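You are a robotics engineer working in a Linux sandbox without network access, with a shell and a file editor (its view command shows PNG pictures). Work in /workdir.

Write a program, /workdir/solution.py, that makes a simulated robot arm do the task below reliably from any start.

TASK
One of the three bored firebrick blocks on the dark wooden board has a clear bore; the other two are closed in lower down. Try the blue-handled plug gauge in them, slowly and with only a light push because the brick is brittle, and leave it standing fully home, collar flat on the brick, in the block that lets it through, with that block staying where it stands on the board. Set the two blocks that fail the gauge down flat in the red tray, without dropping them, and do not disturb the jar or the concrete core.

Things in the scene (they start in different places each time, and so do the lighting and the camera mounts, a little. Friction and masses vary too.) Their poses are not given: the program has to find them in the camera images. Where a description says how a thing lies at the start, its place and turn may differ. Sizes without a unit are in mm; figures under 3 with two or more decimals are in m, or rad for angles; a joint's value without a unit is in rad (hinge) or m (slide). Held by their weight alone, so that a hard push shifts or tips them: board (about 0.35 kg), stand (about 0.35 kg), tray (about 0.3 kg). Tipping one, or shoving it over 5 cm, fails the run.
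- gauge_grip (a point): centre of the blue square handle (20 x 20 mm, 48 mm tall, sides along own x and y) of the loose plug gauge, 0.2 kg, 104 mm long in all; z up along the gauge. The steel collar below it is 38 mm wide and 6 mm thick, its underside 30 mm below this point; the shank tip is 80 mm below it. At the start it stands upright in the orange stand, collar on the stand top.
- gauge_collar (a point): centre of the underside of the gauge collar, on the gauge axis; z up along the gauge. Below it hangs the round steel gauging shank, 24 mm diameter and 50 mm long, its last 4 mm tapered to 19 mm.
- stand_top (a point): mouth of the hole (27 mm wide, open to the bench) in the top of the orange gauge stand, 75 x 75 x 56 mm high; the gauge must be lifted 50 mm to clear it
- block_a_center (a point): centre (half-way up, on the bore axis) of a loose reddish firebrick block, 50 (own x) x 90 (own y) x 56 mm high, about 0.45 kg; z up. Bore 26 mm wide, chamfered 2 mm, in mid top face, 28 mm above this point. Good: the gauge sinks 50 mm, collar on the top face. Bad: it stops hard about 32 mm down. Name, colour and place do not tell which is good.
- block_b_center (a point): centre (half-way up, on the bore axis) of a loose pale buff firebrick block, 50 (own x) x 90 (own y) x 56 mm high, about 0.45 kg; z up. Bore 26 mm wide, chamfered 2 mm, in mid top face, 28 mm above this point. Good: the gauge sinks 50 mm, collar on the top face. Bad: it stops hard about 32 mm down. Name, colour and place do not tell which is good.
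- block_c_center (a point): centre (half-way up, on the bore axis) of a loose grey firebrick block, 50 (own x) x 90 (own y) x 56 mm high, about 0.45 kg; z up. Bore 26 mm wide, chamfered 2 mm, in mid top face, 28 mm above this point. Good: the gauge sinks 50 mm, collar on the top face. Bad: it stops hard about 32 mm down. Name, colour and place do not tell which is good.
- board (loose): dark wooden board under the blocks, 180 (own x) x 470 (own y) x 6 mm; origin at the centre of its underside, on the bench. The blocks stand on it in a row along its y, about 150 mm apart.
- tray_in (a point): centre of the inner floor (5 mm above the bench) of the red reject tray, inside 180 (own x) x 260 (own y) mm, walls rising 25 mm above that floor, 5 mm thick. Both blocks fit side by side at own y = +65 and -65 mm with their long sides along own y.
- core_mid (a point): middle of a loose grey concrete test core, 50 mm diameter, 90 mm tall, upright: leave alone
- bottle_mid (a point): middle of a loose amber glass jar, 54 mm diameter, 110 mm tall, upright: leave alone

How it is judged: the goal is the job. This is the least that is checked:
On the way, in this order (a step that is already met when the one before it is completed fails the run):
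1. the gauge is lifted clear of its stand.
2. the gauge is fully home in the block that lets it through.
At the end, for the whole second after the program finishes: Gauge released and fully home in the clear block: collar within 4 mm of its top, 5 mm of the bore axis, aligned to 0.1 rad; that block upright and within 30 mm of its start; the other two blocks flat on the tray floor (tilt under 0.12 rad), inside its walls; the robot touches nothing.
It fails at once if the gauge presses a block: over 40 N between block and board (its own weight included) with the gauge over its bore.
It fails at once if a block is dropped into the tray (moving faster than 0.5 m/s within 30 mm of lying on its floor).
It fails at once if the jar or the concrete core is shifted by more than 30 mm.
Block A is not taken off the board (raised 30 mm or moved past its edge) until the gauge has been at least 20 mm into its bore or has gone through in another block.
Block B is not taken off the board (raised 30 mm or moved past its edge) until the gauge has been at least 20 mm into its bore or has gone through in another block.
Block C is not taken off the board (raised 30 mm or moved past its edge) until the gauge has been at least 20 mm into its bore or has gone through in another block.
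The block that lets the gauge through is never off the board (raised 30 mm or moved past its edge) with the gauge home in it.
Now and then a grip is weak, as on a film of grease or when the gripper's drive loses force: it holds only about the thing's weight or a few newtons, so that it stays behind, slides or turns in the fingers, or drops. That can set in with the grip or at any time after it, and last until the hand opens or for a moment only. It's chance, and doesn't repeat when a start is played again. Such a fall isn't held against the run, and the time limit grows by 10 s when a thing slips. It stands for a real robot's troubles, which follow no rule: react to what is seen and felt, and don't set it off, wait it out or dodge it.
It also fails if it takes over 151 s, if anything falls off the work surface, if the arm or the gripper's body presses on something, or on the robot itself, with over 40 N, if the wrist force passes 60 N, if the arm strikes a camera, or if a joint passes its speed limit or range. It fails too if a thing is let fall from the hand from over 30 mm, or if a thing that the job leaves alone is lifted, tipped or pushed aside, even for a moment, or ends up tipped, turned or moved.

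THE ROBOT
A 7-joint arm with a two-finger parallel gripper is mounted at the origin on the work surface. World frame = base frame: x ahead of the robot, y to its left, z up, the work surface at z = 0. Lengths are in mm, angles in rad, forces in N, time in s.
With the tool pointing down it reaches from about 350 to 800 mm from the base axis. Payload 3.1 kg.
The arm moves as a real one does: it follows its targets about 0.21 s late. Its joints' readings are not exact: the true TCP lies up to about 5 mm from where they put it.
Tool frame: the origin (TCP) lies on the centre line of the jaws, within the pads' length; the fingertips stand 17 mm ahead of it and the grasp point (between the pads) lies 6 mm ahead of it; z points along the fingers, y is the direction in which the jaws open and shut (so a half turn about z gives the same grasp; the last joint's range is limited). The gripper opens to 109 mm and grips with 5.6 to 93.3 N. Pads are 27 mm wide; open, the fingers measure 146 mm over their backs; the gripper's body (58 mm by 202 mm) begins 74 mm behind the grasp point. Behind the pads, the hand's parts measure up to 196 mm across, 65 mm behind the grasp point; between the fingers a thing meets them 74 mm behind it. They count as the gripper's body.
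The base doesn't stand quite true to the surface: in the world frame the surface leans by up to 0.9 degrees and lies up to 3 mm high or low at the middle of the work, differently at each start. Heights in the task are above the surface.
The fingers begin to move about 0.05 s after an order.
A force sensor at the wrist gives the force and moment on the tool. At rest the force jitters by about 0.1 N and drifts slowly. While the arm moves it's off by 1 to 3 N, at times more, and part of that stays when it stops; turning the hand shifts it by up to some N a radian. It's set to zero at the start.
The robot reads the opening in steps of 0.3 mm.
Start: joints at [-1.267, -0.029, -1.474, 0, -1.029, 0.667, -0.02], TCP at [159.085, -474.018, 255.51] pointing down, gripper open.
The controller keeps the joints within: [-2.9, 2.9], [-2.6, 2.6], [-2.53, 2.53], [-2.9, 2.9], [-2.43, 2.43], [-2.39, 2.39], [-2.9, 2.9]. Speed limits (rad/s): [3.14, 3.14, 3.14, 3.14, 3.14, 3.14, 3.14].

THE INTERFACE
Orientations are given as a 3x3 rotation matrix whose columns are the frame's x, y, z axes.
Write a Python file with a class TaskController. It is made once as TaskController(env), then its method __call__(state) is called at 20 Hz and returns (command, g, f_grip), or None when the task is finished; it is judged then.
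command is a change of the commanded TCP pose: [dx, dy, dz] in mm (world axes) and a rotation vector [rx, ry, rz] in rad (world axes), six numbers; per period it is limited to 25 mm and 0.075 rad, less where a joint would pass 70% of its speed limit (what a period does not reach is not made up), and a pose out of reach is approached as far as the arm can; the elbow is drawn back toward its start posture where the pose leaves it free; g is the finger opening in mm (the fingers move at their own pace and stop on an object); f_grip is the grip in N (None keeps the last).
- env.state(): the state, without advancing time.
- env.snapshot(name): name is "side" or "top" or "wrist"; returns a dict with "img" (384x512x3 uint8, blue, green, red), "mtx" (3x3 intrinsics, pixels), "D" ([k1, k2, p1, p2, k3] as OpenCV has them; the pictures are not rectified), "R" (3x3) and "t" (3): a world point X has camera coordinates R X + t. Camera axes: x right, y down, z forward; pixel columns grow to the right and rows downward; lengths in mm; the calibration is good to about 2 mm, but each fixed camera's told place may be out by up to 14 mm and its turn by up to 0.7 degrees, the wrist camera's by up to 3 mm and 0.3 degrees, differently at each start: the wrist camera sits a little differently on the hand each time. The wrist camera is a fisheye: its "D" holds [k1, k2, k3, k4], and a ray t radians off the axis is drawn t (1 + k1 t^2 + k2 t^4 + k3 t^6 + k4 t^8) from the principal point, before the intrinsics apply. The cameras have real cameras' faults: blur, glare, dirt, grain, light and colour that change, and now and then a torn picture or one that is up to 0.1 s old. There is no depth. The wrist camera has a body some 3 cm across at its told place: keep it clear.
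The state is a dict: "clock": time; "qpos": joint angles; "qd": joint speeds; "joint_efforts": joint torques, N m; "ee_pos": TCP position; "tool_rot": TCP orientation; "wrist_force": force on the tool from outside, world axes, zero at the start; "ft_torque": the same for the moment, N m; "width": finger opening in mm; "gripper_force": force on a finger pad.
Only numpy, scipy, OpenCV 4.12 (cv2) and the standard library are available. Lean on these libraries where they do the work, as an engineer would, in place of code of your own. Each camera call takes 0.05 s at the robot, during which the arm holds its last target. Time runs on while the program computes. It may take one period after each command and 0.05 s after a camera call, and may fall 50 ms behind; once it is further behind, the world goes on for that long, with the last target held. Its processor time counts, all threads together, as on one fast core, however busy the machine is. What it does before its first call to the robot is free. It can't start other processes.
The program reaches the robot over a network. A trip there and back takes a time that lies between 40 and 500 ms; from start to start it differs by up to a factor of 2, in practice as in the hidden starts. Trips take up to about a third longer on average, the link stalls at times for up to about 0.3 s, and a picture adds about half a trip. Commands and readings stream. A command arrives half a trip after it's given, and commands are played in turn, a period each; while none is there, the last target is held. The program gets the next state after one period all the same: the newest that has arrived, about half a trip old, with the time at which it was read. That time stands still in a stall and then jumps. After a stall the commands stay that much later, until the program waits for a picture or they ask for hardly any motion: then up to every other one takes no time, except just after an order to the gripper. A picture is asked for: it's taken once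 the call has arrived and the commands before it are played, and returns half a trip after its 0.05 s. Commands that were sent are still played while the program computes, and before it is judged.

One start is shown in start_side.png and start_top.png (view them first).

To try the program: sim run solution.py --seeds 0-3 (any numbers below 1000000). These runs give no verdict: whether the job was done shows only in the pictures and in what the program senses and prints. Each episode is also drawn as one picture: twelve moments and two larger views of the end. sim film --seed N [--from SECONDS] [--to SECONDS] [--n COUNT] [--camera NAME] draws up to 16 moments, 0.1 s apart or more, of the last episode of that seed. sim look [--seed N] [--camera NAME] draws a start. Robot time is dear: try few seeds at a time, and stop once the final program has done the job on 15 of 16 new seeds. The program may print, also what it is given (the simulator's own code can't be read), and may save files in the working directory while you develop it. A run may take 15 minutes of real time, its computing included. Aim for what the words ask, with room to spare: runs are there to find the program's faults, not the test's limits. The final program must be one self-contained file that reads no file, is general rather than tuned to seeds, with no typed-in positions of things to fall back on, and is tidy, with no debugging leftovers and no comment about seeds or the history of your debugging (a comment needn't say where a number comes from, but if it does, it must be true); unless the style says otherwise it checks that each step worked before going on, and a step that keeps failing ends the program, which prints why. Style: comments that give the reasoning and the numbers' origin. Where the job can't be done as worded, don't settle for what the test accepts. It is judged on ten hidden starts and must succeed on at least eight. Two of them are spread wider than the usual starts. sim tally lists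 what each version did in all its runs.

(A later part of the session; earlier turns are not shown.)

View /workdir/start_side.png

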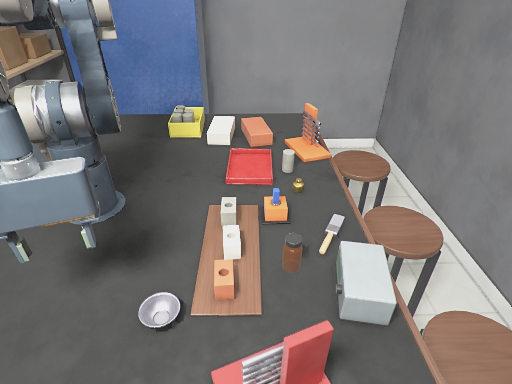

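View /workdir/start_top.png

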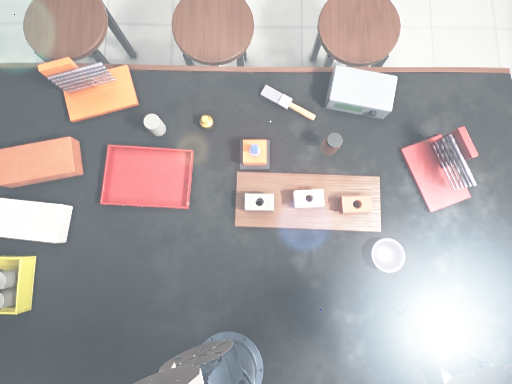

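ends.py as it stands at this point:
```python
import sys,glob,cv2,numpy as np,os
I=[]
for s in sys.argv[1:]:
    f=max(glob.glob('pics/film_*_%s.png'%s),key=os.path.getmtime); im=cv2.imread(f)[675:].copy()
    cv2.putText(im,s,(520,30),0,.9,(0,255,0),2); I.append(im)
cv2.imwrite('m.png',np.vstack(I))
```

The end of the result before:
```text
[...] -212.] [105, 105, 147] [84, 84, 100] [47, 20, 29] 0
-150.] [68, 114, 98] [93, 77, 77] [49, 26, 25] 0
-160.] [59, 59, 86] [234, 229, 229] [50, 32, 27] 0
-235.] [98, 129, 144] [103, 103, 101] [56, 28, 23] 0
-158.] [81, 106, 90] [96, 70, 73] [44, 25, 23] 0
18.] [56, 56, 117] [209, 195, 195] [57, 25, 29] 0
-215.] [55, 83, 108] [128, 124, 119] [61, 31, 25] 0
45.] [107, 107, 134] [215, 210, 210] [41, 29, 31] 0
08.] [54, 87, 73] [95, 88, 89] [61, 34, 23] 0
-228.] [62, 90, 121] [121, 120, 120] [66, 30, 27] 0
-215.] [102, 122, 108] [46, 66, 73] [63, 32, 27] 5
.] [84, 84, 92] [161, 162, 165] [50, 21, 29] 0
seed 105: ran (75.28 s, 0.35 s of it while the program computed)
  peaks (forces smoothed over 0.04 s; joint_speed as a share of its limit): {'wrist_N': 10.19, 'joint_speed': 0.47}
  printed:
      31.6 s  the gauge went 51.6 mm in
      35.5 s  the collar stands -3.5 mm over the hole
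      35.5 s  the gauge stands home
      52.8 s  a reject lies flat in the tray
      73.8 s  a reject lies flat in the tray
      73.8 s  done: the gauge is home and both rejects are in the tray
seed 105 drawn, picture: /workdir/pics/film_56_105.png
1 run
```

```bash
cd /workdir && sim film --seed 105 --from 61 --to 67 --n 12 --camera top; cp pics/$(ls -t pics | head -1) m.png; sed -n 1,70p solution.py | grep -n '#' ; grep -n -i 'seed\|debug\|todo' solution.py
```

View /workdir/m.png

```text
picture: /workdir/pics/part_1_105.png
23:# Sizes from the task. Heights on the gauge are counted from the collar's underside.
29:# The hand frame is the tool frame turned over: z up, y along the jaws' travel, x to the camera.
32:# TCP height over the collar: the pads lie wholly on the handle, and the fingertips stay 19 mm
33:# above the collar, so the handle has room to slide if it is pushed too hard.
35:# A 10 N grip was measured to carry at least 19 N along the handle. At 8 N it holds the 2 N gauge
36:# several times over, and should slide well before the brick's limit of 40 N.
38:# TCP depth under a block's top: the pads are above its centre of mass, so it hangs upright, and
39:# the gripper's body stays above the 110 mm jar.
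41:# Holds the 4.4 N block many times over, yet is gentle on brittle brick.
43:# The arm's stiffness was measured at about 7 N/mm, so this lead pushes with about 10 N.
45:# Contact threshold: above the sensor's error in slow motion (1 N measured) plus bore friction.
47:# Opening for a lying gauge: 5 mm a side over the handle's 28 mm diagonal.
49:# A thing seen to have moved this far in the fingers has slipped; firm grips read up to 3 mm.
51:# Attempts at a step before giving up.
53:# Least score of an outline match. In trial pictures clutter scored up to 0.66, and the real things
54:# over 0.8 unless badly overexposed or partly hidden.
56:# Hues as weights on blue, green and red; they sum to zero, so grey scores nothing.
```

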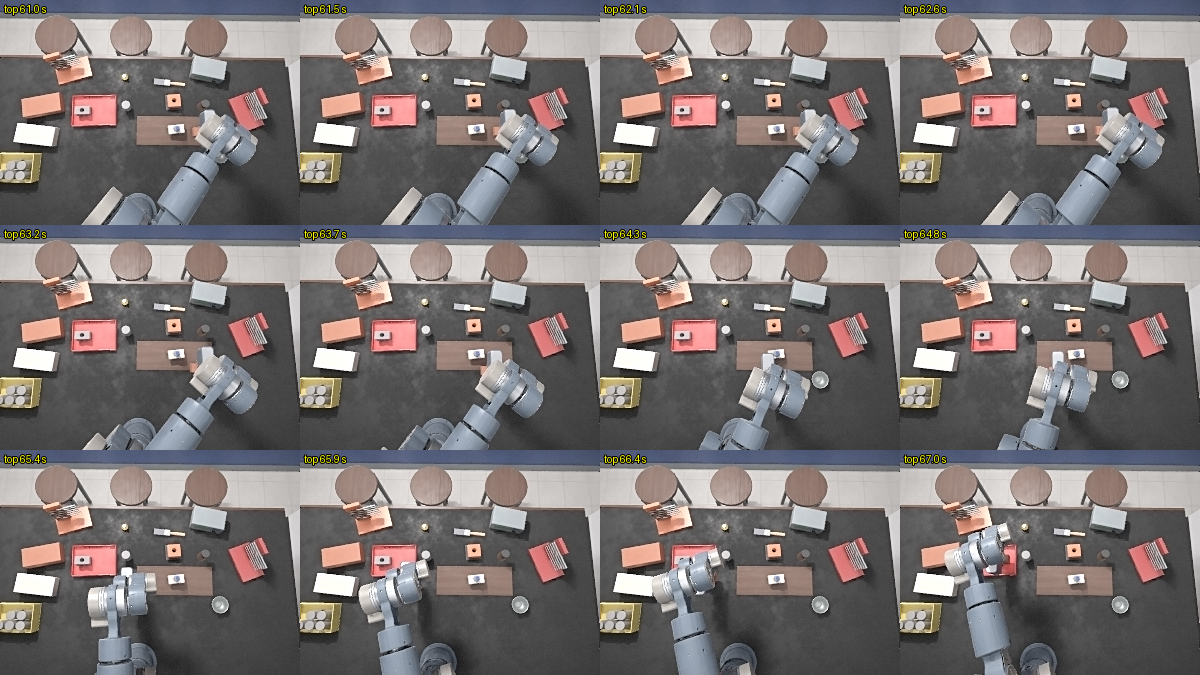

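```bash
cd /workdir && md5sum solution.py && sim run solution.py --seeds 300-303; python3 ends.py 300 301 302 303
```

View /workdir/m.png

```text
13b9eae9bb138e4c51515aa10f8db5a5  solution.py
seed 300: ran (89.1 s, 0.43 s of it while the program computed)
  peaks (forces smoothed over 0.04 s; joint_speed as a share of its limit): {'wrist_N': 10.93, 'joint_speed': 0.46}
  printed:
      28.1 s  the gauge went 32.2 mm in
      28.1 s  this block stops the gauge
      46.8 s  the gauge went 51.3 mm in
      50.7 s  the collar stands -2.6 mm over the hole
      50.7 s  the gauge stands home
      67.6 s  a reject lies flat in the tray
      87.6 s  a reject lies flat in the tray
      87.6 s  done: the gauge is home and both rejects are in the tray
seed 301: ran (115.52 s, 0.36 s of it while the program computed)
  peaks (forces smoothed over 0.04 s; joint_speed as a share of its limit): {'wrist_N': 12.92, 'joint_speed': 0.47}
  printed:
      31.7 s  the gauge went 32.5 mm in
      31.7 s  this block stops the gauge
      47.6 s  the gauge went 32.4 mm in
      47.6 s  this block stops the gauge
      67.8 s  the gauge went 49.9 mm in
      72.1 s  the collar stands -0.1 mm over the hole
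      72.1 s  the gauge stands home
      92.6 s  a reject lies flat in the tray
     114.0 s  a reject lies flat in the tray
     114.0 s  done: the gauge is home and both rejects are in the tray
seed 302: ran (97.37 s, 0.38 s of it while the program computed)
  peaks (forces smoothed over 0.04 s; joint_speed as a share of its limit): {'wrist_N': 10.97, 'joint_speed': 0.47}
  printed:
      29.9 s  the gauge went 33.2 mm in
      29.9 s  this block stops the gauge
      49.2 s  the gauge went 50.3 mm in
      53.2 s  the collar stands 1.2 mm over the hole
      53.2 s  the gauge stands home
      73.7 s  a reject lies flat in the tray
      95.9 s  a reject lies flat in the tray
      95.9 s  done: the gauge is home and both rejects are in the tray
seed 303: ran (114.82 s, 0.36 s of it while the program computed)
  peaks (forces smoothed over 0.04 s; joint_speed as a share of its limit): {'wrist_N': 10.45, 'joint_speed': 0.47}
  printed:
      30.9 s  the gauge went 32.7 mm in
      30.9 s  this block stops the gauge
      46.5 s  the gauge went 32.2 mm in
      46.5 s  this block stops the gauge
      66.6 s  the gauge went 50.5 mm in
      70.9 s  the collar stands 1.2 mm over the hole
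      70.9 s  the gauge stands home
      91.3 s  a reject lies flat in the tray
     113.3 s  a reject lies flat in the tray
     113.3 s  done: the gauge is home and both rejects are in the tray
seed 300 drawn, picture: /workdir/pics/film_60_300.png
seed 301 drawn, picture: /workdir/pics/film_60_301.png
seed 302 drawn, picture: /workdir/pics/film_60_302.png
seed 303 drawn, picture: /workdir/pics/film_60_303.png
4 run
```

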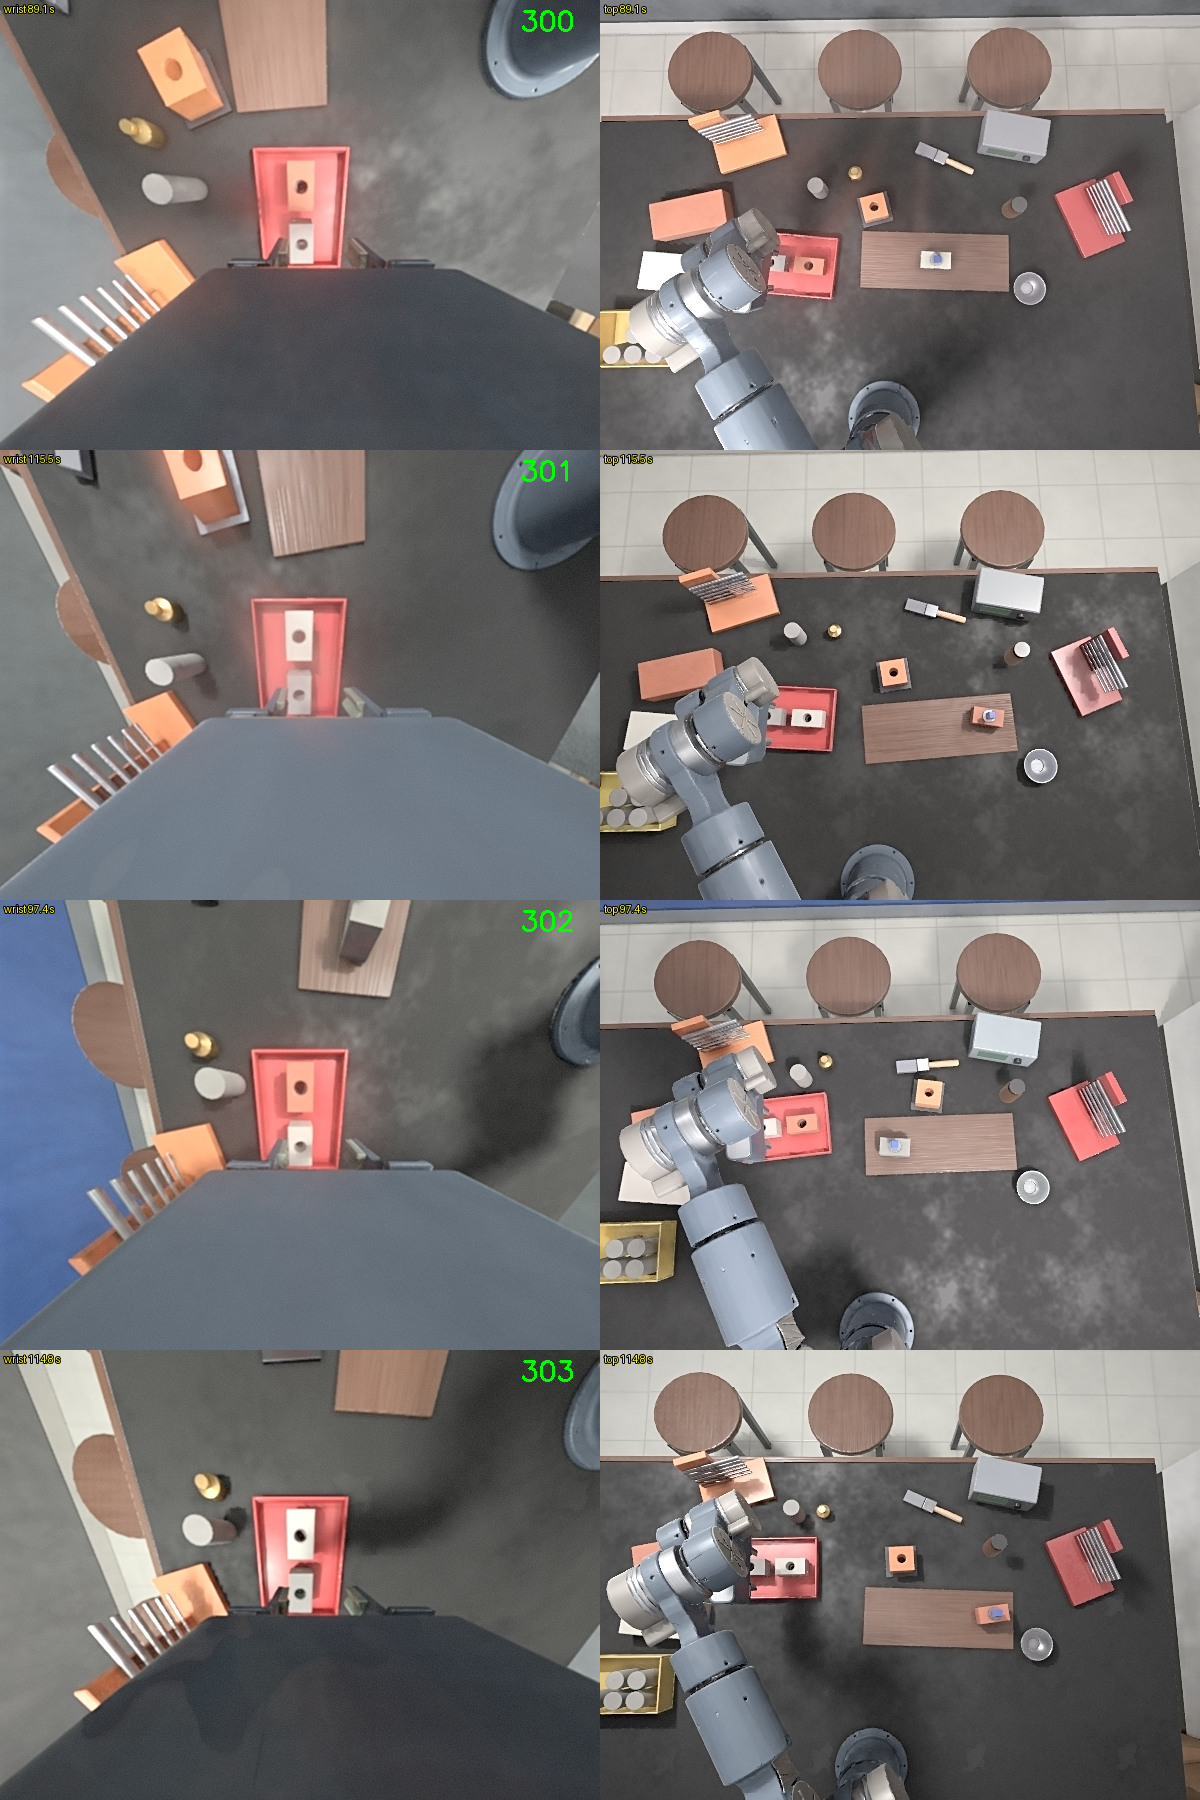

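```bash
cd /workdir && sim run solution.py --seeds 304-307; python3 ends.py 304 305 306 307
```

View /workdir/m.png

```text
seed 304: ran (93.81 s, 0.32 s of it while the program computed)
  peaks (forces smoothed over 0.04 s; joint_speed as a share of its limit): {'wrist_N': 13.14, 'joint_speed': 0.46}
  printed:
      30.2 s  the gauge went 34.3 mm in
      30.2 s  this block stops the gauge
      49.7 s  the gauge went 51.5 mm in
      53.7 s  the collar stands -2.9 mm over the hole
      53.7 s  the gauge stands home
      71.9 s  a reject lies flat in the tray
      92.3 s  a reject lies flat in the tray
      92.3 s  done: the gauge is home and both rejects are in the tray
seed 305: ran (78.93 s, 0.38 s of it while the program computed)
  peaks (forces smoothed over 0.04 s; joint_speed as a share of its limit): {'wrist_N': 11.69, 'joint_speed': 0.46}
  printed:
      32.6 s  the gauge went 49.6 mm in
      36.6 s  the collar stands 2.3 mm over the hole
      36.6 s  the gauge stands home
      54.8 s  a reject lies flat in the tray
      77.4 s  a reject lies flat in the tray
      77.4 s  done: the gauge is home and both rejects are in the tray
seed 306: ran (115.79 s, 0.34 s of it while the program computed)
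  peaks (forces smoothed over 0.04 s; joint_speed as a share of its limit): {'wrist_N': 14.65, 'joint_speed': 0.46}
  printed:
      15.1 s  the gauge has left the fingers
      18.8 s  the collar stands 2.6 mm over the hole
      37.3 s  the gauge went 33.2 mm in
      37.3 s  this block stops the gauge
      52.2 s  the gauge went 33.0 mm in
      52.2 s  this block stops the gauge
      70.7 s  the gauge went 50.1 mm in
      74.6 s  the collar stands 1.7 mm over the hole
      74.6 s  the gauge stands home
      93.3 s  a reject lies flat in the tray
     114.3 s  a reject lies flat in the tray
     114.3 s  done: the gauge is home and both rejects are in the tray
seed 307: ran (97.21 s, 0.39 s of it while the program computed)
  peaks (forces smoothed over 0.04 s; joint_speed as a share of its limit): {'wrist_N': 11.75, 'joint_speed': 0.45}
  printed:
      16.3 s  the gauge has left the fingers
      20.7 s  the collar stands -0.3 mm over the hole
      47.3 s  the gauge went 50.4 mm in
      51.9 s  the collar stands 1.8 mm over the hole
      51.9 s  the gauge stands home
      72.4 s  a reject lies flat in the tray
      95.7 s  a reject lies flat in the tray
      95.7 s  done: the gauge is home and both rejects are in the tray
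seed 304 drawn, picture: /workdir/pics/film_64_304.png
seed 305 drawn, picture: /workdir/pics/film_64_305.png
seed 306 drawn, picture: /workdir/pics/film_64_306.png
seed 307 drawn, picture: /workdir/pics/film_64_307.png
4 run
```

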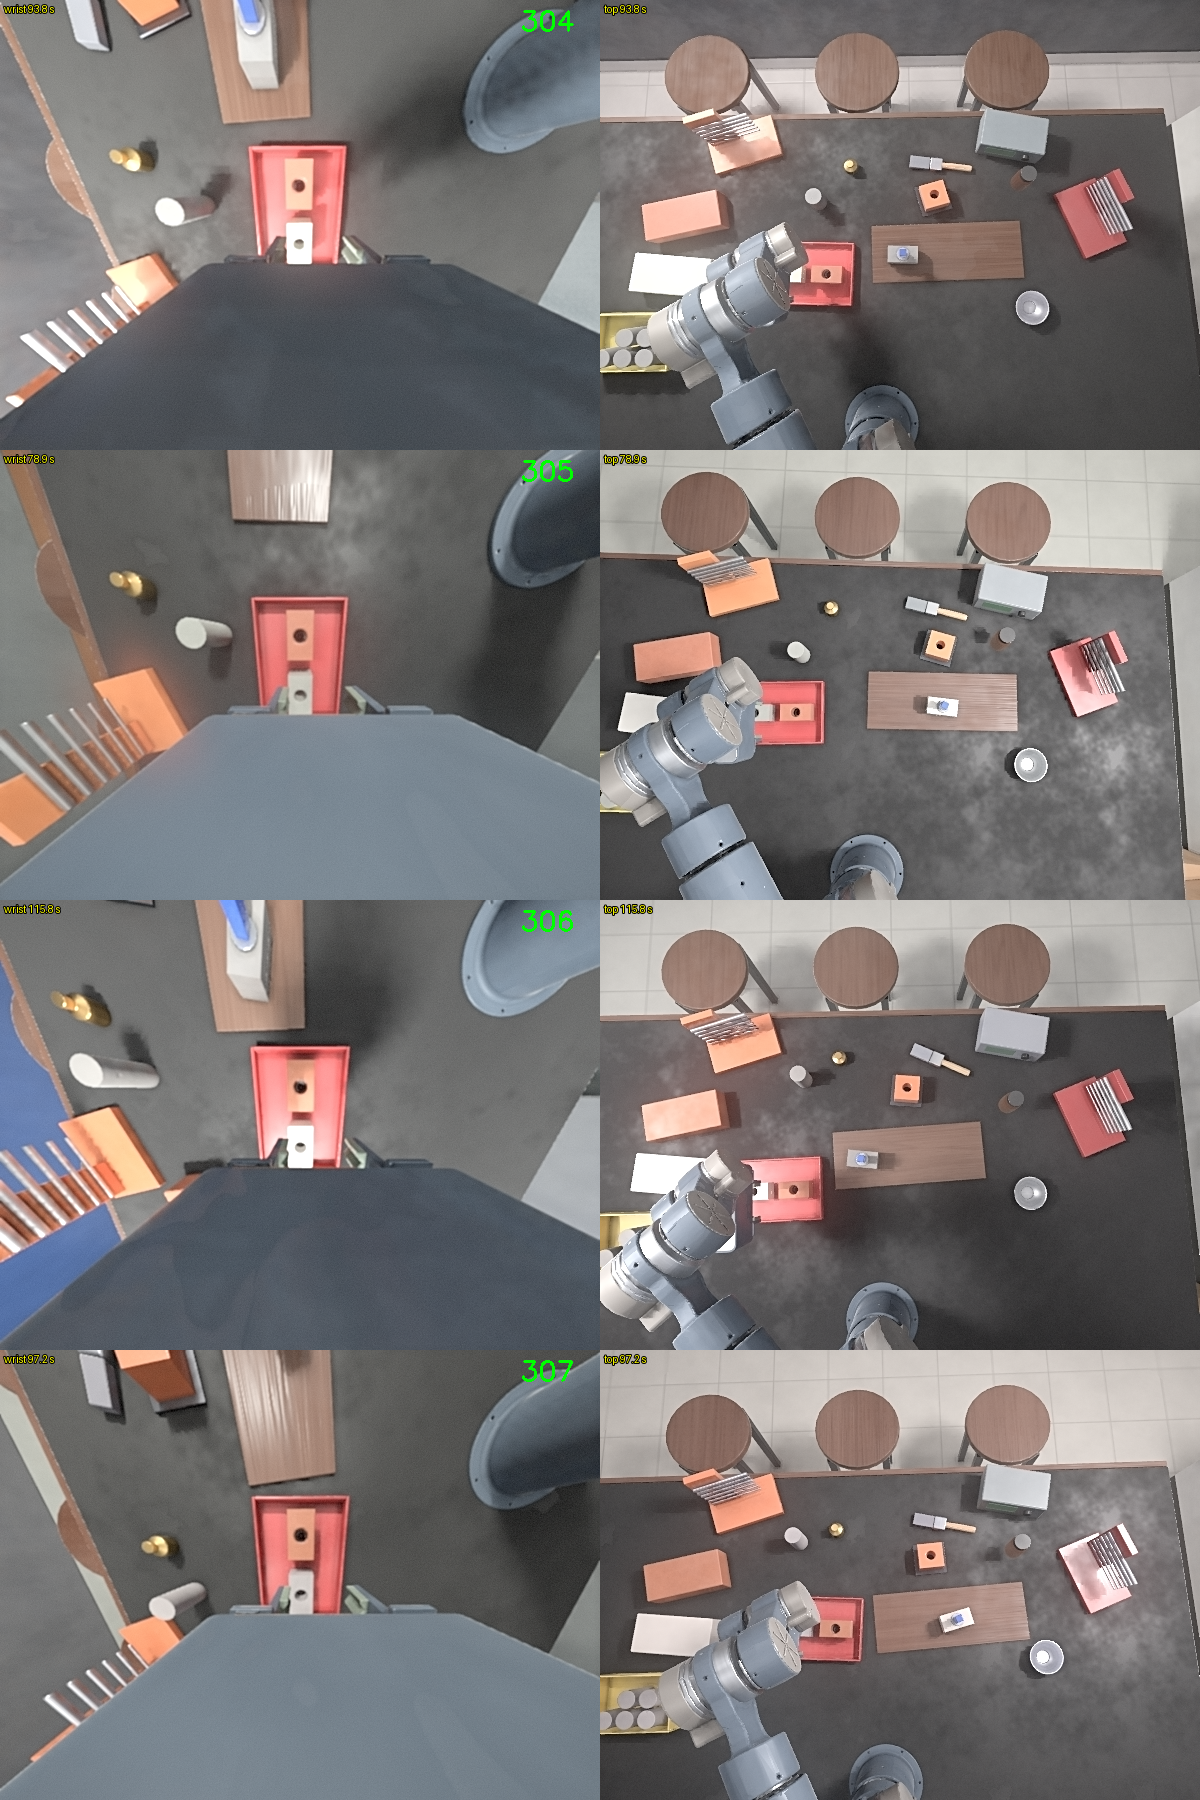

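```bash
cd /workdir && sim run solution.py --seeds 308-311; python3 ends.py 308 309 310 311
```

View /workdir/m.png

```text
seed 308: ran (81.98 s, 0.33 s of it while the program computed)
  peaks (forces smoothed over 0.04 s; joint_speed as a share of its limit): {'wrist_N': 13.66, 'joint_speed': 0.47}
  printed:
      34.0 s  the gauge went 50.0 mm in
      38.3 s  the collar stands -0.1 mm over the hole
      38.3 s  the gauge stands home
      59.3 s  a reject lies flat in the tray
      80.5 s  a reject lies flat in the tray
      80.5 s  done: the gauge is home and both rejects are in the tray
seed 309: ran (102.66 s, 0.38 s of it while the program computed)
  peaks (forces smoothed over 0.04 s; joint_speed as a share of its limit): {'wrist_N': 12.6, 'joint_speed': 0.47}
  printed:
      27.9 s  the gauge went 32.6 mm in
      27.9 s  this block stops the gauge
      42.6 s  the gauge went 34.2 mm in
      42.6 s  this block stops the gauge
      60.7 s  the gauge went 51.1 mm in
      64.7 s  the collar stands -0.8 mm over the hole
      64.7 s  the gauge stands home
      81.9 s  a reject lies flat in the tray
     101.2 s  a reject lies flat in the tray
     101.2 s  done: the gauge is home and both rejects are in the tray
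seed 310: ran (80.01 s, 0.38 s of it while the program computed)
  peaks (forces smoothed over 0.04 s; joint_speed as a share of its limit): {'wrist_N': 11.71, 'joint_speed': 0.46}
  printed:
      33.2 s  the gauge went 50.9 mm in
      37.3 s  the collar stands -3.1 mm over the hole
      37.3 s  the gauge stands home
      56.2 s  a reject lies flat in the tray
      78.5 s  a reject lies flat in the tray
      78.5 s  done: the gauge is home and both rejects are in the tray
seed 311: ran (101.54 s, 0.33 s of it while the program computed)
  peaks (forces smoothed over 0.04 s; joint_speed as a share of its limit): {'wrist_N': 10.33, 'joint_speed': 0.47}
  printed:
      28.3 s  the gauge went 32.6 mm in
      28.3 s  this block stops the gauge
      46.9 s  the gauge went 51.3 mm in
      50.9 s  the collar stands -2.7 mm over the hole
      50.9 s  the gauge stands home
      69.9 s  a reject lies flat in the tray
      78.4 s  the block did not come along
     100.1 s  a reject lies flat in the tray
     100.1 s  done: the gauge is home and both rejects are in the tray
seed 308 drawn, picture: /workdir/pics/film_68_308.png
seed 309 drawn, picture: /workdir/pics/film_68_309.png
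seed 310 drawn, picture: /workdir/pics/film_68_310.png
seed 311 drawn, picture: /workdir/pics/film_68_311.png
4 run
```

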